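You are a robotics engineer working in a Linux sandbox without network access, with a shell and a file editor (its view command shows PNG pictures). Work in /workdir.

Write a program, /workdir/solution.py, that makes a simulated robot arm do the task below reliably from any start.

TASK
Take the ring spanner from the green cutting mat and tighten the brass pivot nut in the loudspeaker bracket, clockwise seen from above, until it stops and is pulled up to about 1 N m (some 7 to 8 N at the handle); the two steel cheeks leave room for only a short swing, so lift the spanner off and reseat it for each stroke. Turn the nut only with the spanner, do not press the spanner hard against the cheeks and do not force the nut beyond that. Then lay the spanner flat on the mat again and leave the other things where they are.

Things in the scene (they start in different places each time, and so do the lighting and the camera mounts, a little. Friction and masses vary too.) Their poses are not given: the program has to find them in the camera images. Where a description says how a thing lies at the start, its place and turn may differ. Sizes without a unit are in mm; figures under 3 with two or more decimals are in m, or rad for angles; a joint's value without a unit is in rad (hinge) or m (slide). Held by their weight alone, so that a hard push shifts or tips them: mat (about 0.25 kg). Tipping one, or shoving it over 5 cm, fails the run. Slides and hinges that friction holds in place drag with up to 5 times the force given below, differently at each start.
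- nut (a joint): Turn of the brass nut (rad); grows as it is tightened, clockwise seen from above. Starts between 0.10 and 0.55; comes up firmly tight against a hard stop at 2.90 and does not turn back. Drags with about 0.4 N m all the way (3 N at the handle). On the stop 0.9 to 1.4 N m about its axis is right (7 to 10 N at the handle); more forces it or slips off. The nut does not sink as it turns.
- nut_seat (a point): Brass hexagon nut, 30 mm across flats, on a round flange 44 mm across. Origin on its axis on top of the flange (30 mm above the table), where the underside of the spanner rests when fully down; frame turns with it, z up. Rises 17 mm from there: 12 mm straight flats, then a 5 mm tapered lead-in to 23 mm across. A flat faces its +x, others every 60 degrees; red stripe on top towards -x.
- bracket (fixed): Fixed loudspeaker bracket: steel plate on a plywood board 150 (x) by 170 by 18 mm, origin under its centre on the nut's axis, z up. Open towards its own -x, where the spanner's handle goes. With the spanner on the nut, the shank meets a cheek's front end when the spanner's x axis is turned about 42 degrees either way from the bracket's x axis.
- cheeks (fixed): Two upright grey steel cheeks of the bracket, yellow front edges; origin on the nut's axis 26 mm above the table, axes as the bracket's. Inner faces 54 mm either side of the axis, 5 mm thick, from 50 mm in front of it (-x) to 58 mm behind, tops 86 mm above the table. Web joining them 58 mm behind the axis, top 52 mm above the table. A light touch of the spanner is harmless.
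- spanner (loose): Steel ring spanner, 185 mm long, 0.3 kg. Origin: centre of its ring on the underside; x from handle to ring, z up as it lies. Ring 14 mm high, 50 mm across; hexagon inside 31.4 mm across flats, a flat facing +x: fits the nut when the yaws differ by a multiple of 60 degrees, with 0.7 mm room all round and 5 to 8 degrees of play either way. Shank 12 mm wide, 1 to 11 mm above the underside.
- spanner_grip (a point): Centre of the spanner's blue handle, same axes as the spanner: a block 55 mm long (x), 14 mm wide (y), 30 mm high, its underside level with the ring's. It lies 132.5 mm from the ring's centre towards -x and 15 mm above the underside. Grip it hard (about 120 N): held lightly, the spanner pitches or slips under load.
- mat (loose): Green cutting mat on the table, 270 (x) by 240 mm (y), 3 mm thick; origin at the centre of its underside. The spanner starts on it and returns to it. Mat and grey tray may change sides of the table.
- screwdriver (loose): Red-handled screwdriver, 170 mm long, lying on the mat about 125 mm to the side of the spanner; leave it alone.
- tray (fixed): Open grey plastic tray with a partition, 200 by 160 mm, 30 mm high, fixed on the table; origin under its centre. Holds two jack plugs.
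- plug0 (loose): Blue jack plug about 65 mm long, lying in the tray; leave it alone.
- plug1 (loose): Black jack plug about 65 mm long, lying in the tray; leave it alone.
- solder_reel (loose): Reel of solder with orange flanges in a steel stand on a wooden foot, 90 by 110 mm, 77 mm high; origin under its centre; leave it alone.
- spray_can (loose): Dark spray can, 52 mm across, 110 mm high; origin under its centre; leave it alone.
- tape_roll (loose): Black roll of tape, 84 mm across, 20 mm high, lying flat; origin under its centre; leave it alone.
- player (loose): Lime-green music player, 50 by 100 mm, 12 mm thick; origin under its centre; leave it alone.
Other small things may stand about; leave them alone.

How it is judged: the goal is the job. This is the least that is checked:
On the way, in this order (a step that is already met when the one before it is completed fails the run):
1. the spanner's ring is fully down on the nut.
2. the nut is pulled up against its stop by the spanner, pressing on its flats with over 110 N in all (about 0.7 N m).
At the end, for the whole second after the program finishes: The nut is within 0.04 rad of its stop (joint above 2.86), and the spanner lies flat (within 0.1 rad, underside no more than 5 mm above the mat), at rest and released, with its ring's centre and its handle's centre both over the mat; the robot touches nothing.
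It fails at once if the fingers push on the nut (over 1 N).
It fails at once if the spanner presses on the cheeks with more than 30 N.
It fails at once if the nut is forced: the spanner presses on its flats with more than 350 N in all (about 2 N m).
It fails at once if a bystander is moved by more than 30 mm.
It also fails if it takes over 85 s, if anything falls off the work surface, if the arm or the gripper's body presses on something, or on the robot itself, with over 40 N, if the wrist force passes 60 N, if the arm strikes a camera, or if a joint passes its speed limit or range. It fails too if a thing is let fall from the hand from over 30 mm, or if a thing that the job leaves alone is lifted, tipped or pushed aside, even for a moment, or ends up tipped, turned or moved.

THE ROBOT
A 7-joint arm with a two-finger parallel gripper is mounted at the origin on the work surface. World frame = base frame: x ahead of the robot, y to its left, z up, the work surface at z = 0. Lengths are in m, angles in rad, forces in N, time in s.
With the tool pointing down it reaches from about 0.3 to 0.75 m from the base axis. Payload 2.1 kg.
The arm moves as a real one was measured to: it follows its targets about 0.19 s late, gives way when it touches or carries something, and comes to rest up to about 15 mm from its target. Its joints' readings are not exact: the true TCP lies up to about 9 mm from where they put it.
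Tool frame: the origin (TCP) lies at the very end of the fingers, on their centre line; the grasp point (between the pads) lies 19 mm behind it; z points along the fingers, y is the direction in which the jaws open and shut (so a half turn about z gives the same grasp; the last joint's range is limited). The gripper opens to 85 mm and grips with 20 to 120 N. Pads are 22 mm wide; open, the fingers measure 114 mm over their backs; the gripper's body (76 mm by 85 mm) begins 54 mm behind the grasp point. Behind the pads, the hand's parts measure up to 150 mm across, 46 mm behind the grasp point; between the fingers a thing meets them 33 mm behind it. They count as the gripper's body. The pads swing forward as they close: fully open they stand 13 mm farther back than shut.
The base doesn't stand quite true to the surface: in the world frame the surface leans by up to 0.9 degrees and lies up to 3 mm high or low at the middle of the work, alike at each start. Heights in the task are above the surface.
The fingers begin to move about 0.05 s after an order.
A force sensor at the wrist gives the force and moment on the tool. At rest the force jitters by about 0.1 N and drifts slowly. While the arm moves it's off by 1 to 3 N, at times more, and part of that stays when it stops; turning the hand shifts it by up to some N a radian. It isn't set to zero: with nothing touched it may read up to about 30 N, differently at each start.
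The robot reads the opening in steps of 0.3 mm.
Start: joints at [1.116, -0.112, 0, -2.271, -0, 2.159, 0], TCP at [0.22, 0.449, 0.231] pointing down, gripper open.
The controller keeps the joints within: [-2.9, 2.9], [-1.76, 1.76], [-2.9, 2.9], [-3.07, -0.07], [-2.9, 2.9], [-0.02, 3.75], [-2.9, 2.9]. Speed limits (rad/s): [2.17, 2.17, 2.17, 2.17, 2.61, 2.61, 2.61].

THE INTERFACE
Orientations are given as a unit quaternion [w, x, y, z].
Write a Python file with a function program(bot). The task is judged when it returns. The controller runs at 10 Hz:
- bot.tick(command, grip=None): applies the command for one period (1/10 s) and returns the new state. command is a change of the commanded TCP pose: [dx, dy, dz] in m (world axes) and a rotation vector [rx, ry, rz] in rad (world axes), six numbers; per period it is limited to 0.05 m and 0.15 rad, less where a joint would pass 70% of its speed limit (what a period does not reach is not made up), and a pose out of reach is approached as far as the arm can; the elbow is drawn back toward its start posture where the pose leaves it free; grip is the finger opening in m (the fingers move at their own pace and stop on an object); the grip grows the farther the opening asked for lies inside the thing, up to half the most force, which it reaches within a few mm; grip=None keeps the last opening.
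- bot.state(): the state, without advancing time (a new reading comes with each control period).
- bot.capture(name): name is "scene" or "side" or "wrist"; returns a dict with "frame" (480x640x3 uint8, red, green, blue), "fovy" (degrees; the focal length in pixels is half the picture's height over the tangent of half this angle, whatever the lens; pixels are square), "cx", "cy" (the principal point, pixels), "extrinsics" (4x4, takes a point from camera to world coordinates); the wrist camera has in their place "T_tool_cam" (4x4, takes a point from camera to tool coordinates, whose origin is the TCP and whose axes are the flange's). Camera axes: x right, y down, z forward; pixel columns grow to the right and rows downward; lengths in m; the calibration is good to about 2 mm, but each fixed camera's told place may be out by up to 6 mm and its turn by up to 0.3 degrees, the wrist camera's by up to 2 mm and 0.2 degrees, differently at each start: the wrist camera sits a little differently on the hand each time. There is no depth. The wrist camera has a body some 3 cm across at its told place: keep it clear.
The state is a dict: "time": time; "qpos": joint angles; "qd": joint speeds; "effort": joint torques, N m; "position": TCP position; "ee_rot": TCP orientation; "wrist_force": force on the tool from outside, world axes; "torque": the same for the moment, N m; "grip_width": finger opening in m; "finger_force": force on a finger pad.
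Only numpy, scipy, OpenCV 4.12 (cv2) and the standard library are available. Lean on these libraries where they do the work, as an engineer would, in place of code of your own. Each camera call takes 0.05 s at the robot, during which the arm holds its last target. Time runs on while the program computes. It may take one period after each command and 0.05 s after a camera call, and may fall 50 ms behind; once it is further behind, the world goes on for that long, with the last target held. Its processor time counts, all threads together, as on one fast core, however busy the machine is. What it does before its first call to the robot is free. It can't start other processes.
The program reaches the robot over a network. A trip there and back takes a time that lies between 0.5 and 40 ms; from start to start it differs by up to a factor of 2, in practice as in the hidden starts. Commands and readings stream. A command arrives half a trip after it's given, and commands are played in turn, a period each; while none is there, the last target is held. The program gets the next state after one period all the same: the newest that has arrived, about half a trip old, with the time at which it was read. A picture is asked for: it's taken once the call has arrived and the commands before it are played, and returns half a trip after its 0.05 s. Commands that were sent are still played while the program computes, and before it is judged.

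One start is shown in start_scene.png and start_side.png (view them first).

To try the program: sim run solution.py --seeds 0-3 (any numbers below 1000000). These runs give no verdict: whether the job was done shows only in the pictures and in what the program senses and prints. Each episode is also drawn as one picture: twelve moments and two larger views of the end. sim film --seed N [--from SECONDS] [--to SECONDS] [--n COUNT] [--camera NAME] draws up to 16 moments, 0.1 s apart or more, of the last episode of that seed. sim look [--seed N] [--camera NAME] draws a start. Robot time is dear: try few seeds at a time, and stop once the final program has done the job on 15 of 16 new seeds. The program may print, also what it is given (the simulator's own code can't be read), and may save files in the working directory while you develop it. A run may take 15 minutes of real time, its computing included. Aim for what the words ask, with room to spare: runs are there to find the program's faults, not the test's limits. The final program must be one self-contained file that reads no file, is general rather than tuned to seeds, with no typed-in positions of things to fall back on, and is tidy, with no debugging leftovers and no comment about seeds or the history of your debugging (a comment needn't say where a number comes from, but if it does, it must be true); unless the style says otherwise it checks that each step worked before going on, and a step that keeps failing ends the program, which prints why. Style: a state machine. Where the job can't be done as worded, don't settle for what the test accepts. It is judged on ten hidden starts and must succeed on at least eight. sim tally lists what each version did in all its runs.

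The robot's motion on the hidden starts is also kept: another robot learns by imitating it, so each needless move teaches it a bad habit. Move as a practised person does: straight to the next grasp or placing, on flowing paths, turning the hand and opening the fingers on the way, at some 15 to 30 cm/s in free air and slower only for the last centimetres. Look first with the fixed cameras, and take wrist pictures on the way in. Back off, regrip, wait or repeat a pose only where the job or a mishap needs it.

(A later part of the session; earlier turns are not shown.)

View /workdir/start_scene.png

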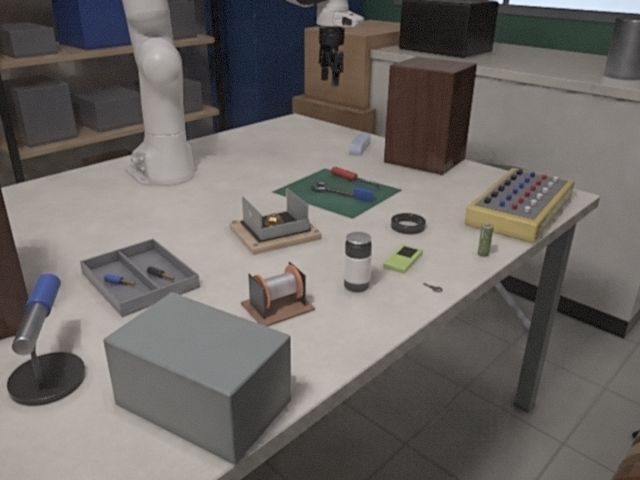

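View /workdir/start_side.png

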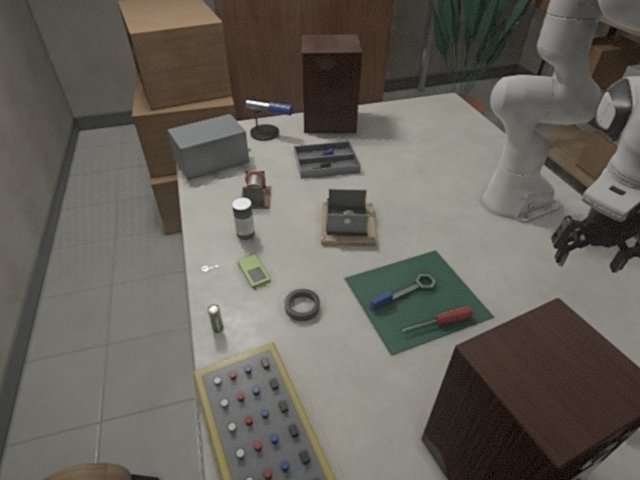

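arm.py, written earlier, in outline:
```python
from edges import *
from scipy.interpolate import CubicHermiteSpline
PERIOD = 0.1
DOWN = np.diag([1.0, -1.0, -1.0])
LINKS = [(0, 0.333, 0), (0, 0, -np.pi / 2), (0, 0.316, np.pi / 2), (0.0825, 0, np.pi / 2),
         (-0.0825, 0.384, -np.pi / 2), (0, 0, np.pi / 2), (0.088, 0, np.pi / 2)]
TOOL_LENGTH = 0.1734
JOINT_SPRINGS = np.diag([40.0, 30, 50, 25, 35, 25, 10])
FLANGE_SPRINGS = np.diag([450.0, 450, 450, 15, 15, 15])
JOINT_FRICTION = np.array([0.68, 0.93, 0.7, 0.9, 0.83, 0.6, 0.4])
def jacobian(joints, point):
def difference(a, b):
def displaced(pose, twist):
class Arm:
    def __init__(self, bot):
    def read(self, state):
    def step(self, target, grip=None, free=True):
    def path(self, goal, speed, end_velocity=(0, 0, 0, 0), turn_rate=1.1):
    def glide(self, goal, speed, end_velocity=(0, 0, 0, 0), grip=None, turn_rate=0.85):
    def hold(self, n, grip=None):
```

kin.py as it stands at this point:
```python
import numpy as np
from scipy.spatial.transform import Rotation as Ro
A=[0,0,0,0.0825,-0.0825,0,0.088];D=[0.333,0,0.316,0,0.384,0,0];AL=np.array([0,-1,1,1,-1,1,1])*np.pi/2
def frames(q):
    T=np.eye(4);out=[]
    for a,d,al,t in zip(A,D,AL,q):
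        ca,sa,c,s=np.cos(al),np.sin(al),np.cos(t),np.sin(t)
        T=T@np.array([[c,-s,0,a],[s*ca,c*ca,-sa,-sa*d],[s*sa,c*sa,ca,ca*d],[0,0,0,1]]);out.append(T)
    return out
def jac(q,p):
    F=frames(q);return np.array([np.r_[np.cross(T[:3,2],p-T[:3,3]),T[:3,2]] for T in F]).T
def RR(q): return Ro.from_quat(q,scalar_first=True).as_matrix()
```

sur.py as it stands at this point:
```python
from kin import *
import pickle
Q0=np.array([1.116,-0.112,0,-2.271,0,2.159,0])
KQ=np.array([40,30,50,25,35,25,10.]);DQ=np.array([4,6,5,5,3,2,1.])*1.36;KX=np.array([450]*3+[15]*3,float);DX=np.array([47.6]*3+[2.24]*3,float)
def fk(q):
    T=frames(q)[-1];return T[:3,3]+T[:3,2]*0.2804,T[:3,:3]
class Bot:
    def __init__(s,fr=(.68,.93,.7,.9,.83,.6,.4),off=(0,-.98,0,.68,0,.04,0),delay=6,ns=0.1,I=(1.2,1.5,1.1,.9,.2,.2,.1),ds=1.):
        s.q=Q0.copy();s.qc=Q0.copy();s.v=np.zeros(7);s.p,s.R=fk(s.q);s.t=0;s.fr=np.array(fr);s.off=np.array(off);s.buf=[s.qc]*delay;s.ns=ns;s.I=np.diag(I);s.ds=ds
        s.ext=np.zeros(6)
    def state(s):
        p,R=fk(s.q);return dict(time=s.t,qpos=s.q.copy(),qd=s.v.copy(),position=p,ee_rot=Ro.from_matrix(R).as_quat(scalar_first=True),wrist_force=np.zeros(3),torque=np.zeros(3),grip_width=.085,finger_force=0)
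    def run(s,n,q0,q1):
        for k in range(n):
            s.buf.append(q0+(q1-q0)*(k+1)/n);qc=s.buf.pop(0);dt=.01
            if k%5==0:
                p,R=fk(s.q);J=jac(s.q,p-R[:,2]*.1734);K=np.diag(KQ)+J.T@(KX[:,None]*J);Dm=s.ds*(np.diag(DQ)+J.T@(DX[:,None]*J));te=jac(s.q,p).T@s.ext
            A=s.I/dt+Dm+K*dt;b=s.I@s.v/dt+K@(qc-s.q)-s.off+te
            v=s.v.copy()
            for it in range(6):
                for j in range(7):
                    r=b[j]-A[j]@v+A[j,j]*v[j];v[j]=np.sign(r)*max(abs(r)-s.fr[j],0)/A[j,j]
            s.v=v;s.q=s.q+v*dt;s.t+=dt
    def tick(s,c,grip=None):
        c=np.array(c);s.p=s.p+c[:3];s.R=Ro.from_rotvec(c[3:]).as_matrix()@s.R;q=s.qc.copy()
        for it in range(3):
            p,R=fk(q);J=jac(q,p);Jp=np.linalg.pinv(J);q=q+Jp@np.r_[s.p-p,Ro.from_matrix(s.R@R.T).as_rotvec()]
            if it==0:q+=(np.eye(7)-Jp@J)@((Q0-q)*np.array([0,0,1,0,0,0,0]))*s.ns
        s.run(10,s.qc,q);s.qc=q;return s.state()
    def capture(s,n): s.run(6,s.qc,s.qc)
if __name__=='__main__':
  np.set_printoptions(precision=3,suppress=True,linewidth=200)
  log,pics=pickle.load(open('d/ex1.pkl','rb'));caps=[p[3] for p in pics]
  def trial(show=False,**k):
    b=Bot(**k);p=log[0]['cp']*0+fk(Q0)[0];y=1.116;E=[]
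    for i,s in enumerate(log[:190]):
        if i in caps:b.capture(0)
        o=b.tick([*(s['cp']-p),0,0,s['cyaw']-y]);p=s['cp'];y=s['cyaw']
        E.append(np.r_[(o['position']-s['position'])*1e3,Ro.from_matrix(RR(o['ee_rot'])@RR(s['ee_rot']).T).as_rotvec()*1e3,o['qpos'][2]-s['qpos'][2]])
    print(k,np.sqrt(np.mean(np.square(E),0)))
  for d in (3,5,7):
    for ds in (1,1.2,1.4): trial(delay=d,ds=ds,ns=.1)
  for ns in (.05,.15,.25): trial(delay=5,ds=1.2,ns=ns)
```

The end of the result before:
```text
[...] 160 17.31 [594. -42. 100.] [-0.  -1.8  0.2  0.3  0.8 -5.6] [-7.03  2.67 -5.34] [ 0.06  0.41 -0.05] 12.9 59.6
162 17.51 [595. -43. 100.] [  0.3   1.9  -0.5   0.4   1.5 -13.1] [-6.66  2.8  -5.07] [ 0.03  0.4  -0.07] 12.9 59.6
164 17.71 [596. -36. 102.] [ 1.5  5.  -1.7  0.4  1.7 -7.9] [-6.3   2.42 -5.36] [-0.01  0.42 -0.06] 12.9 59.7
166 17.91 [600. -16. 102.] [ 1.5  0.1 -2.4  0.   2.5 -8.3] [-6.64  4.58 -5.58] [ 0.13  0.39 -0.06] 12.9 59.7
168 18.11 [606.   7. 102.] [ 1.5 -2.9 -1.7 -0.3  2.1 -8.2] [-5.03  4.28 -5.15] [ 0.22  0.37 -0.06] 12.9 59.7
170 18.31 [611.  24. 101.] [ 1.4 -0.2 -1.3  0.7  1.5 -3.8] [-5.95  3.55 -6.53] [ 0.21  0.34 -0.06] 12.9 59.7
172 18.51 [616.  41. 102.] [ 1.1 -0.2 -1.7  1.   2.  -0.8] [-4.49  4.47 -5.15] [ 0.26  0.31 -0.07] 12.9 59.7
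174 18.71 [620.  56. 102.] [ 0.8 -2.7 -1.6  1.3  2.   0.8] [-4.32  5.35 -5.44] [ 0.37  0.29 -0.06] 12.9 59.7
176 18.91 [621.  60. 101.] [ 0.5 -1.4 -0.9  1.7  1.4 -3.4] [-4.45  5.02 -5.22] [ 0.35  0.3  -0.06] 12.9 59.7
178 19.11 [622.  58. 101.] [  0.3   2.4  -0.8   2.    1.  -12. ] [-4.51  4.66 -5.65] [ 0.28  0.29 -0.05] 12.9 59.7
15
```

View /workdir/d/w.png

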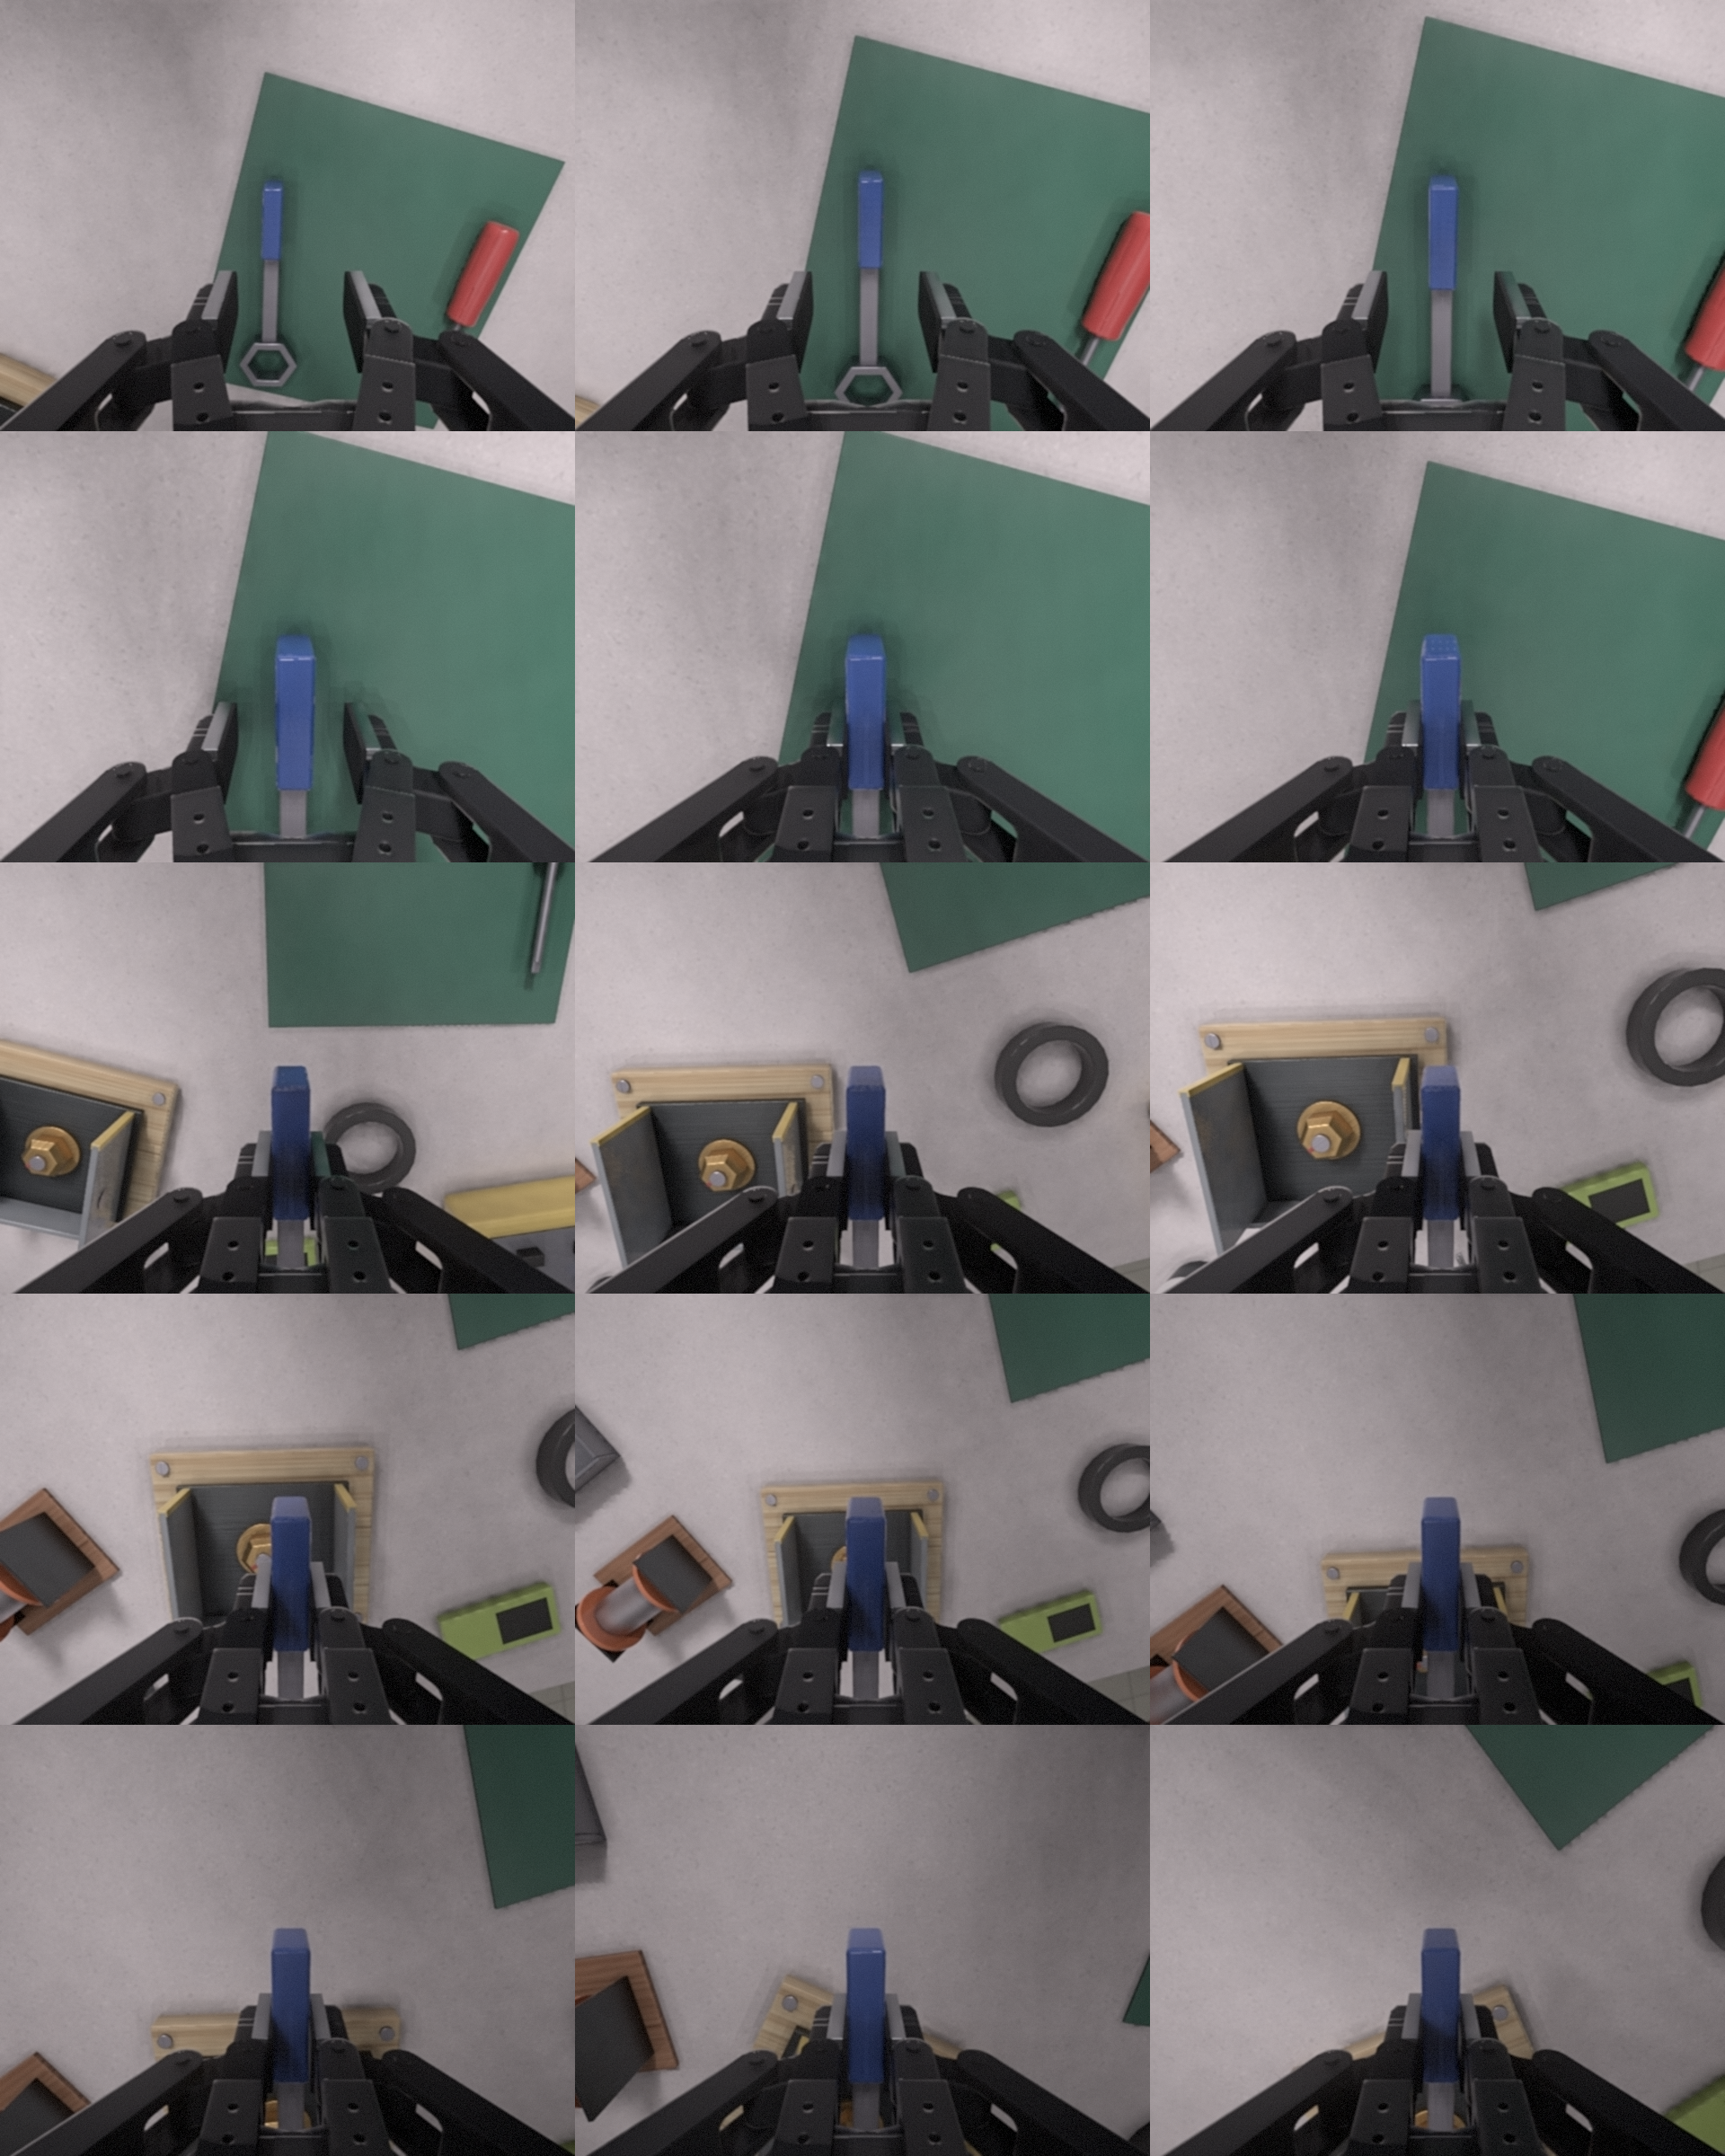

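```bash
cd /workdir; cat > v9.py <<'E'
from arm import *
from kin import RR
import pickle,time
np.set_printoptions(precision=4,suppress=True,linewidth=200)
log,pics=pickle.load(open('d/ex2.pkl','rb'))
out=[];o2=[]
for i in (8,9,10,11):
    _,a,c,b,n,_=pics[i];T=np.eye(4);T[:3,:3]=RR(a['ee_rot']);T[:3,3]=a['position']
    v=View(c,T@c['T_tool_cam']);p=np.array([0.717,-0.021,0,-0.314])
    p=search(BRACKET,[v],p,.018,.14);p=search(BRACKET,[v],p,.006,.05)
    p,q=refine(BRACKET,[v],p,0);print(p,q);out.append(draw(v,BRACKET,p,3,160))
    u=v.project(p[:3]+[0,0,.04]);o2.append(cv2.resize(cv2.getRectSubPix(v.frame[:,:,::-1].copy(),(80,80),tuple(u)),(640,640),interpolation=cv2.INTER_CUBIC))
cv2.imwrite('d/z.png',np.vstack([np.hstack(out[1:3]),np.hstack(o2[:3])]))
E
python3 v9.py
python3 - <<'E'
s=open('/workdir/sur.py').read()
s=s.replace("class Bot:","""def mass(q,m,rot):
    F=frames(q);M=np.diag(rot).astype(float)
    for k,mm,c in ((2,3.2+.6,(.03,.03,-.08)),(3,3.6,(-.05,.1,.03)),(4,1.2,(-.01,.04,-.04)),(5,1.7,(.06,-.01,-.01)),(6,.74+m,(0,0,.13))):
        p=F[k][:3,3]+F[k][:3,:3]@c;J=np.array([np.cross(T[:3,2],p-T[:3,3])*(j<=k) for j,T in enumerate(F)]).T;M+=mm*J.T@J
    return M
class Bot:""").replace("te=jac(s.q,p).T@s.ext","te=jac(s.q,p).T@s.ext;s.I=mass(s.q,s.m,s.rot)").replace("s.ext=np.zeros(6)","s.ext=np.zeros(6);s.m=1.;s.rot=np.array([.6,.6,.5,.5,.2,.2,.1])")
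open('/workdir/sur.py','w').write(s)
E
cat > fit.py <<'E'
import sur,pickle
from sur import *
from scipy.optimize import least_squares
np.set_printoptions(precision=3,suppress=True,linewidth=200)
log,pics=pickle.load(open('d/ex2.pkl','rb'));caps=[p[4] for p in pics[2:]]
DQ0=np.array([4,6,5,5,3,2,1.])
def res(x,d):
    sur.KX[:3]=750*x[0];sur.DX[:3]=37*x[1];sur.DQ[:]=DQ0*x[2];sur.DX[3:]=2*x[3]
    b=Bot(delay=d,ns=.1,fr=x[4:11],off=[0,x[11],0,x[12],0,0,0]);b.m=x[13];b.rot=np.array([x[14]]*4+[x[15]]*2+[x[16]]);E=[]
    for i,s in enumerate(log):
        if i in caps:b.capture(0)
        if i==51:b.ext[2]=-3;b.ext[3:]=[0,.1,0]
        o=b.tick(s['cmd'])
        E.append(np.r_[(o['position']-s['position'])*1e3,Ro.from_matrix(RR(o['ee_rot'])@RR(s['ee_rot']).T).as_rotvec()*200])
    return np.ravel(E)
import sys
d=int(sys.argv[1])
r=least_squares(res,[.6,1.2,1.3,1.2,.7,.95,.8,1.,.9,.5,.4,-1.,.7,1,.6,.2,.1],args=(d,),diff_step=.02,max_nfev=10)
print(d,r.x,np.sqrt((r.fun.reshape(-1,6)**2).mean(0)))
E
for d in 3 5 7; do OMP_NUM_THREADS=1 python3 fit.py $d & done; wait
```

View /workdir/d/z.png

```text
[ 0.7237 -0.033   0.0029 -0.2854] 0.53
[ 0.7237 -0.0369 -0.001  -0.3675] 0.28762541806020064
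[ 0.7195 -0.0321  0.0004 -0.2753] 0.3238434163701068
[ 0.7195 -0.0336  0.0034 -0.2905] 0.3612040133779264
7 [ 0.426  0.743  1.229  1.029  0.631  0.995  0.724  0.691  0.879  0.642  0.41  -1.015  0.488  1.035  0.14   0.102  0.068] [0.479 0.597 0.615 0.184 0.253 0.213]
5 [ 0.427  0.879  1.353  1.202  0.659  0.936  0.711  0.66   0.875  0.66   0.408 -0.997  0.501  1.741  0.294  0.162  0.129] [0.69  0.908 0.928 0.226 0.3   0.342]
3 [ 0.431  1.02   1.484  1.372  0.755  0.883  0.731  0.628  0.881  0.67   0.405 -0.997  0.526  2.539  0.459  0.227  0.206] [0.935 1.313 1.34  0.295 0.354 0.503]
```

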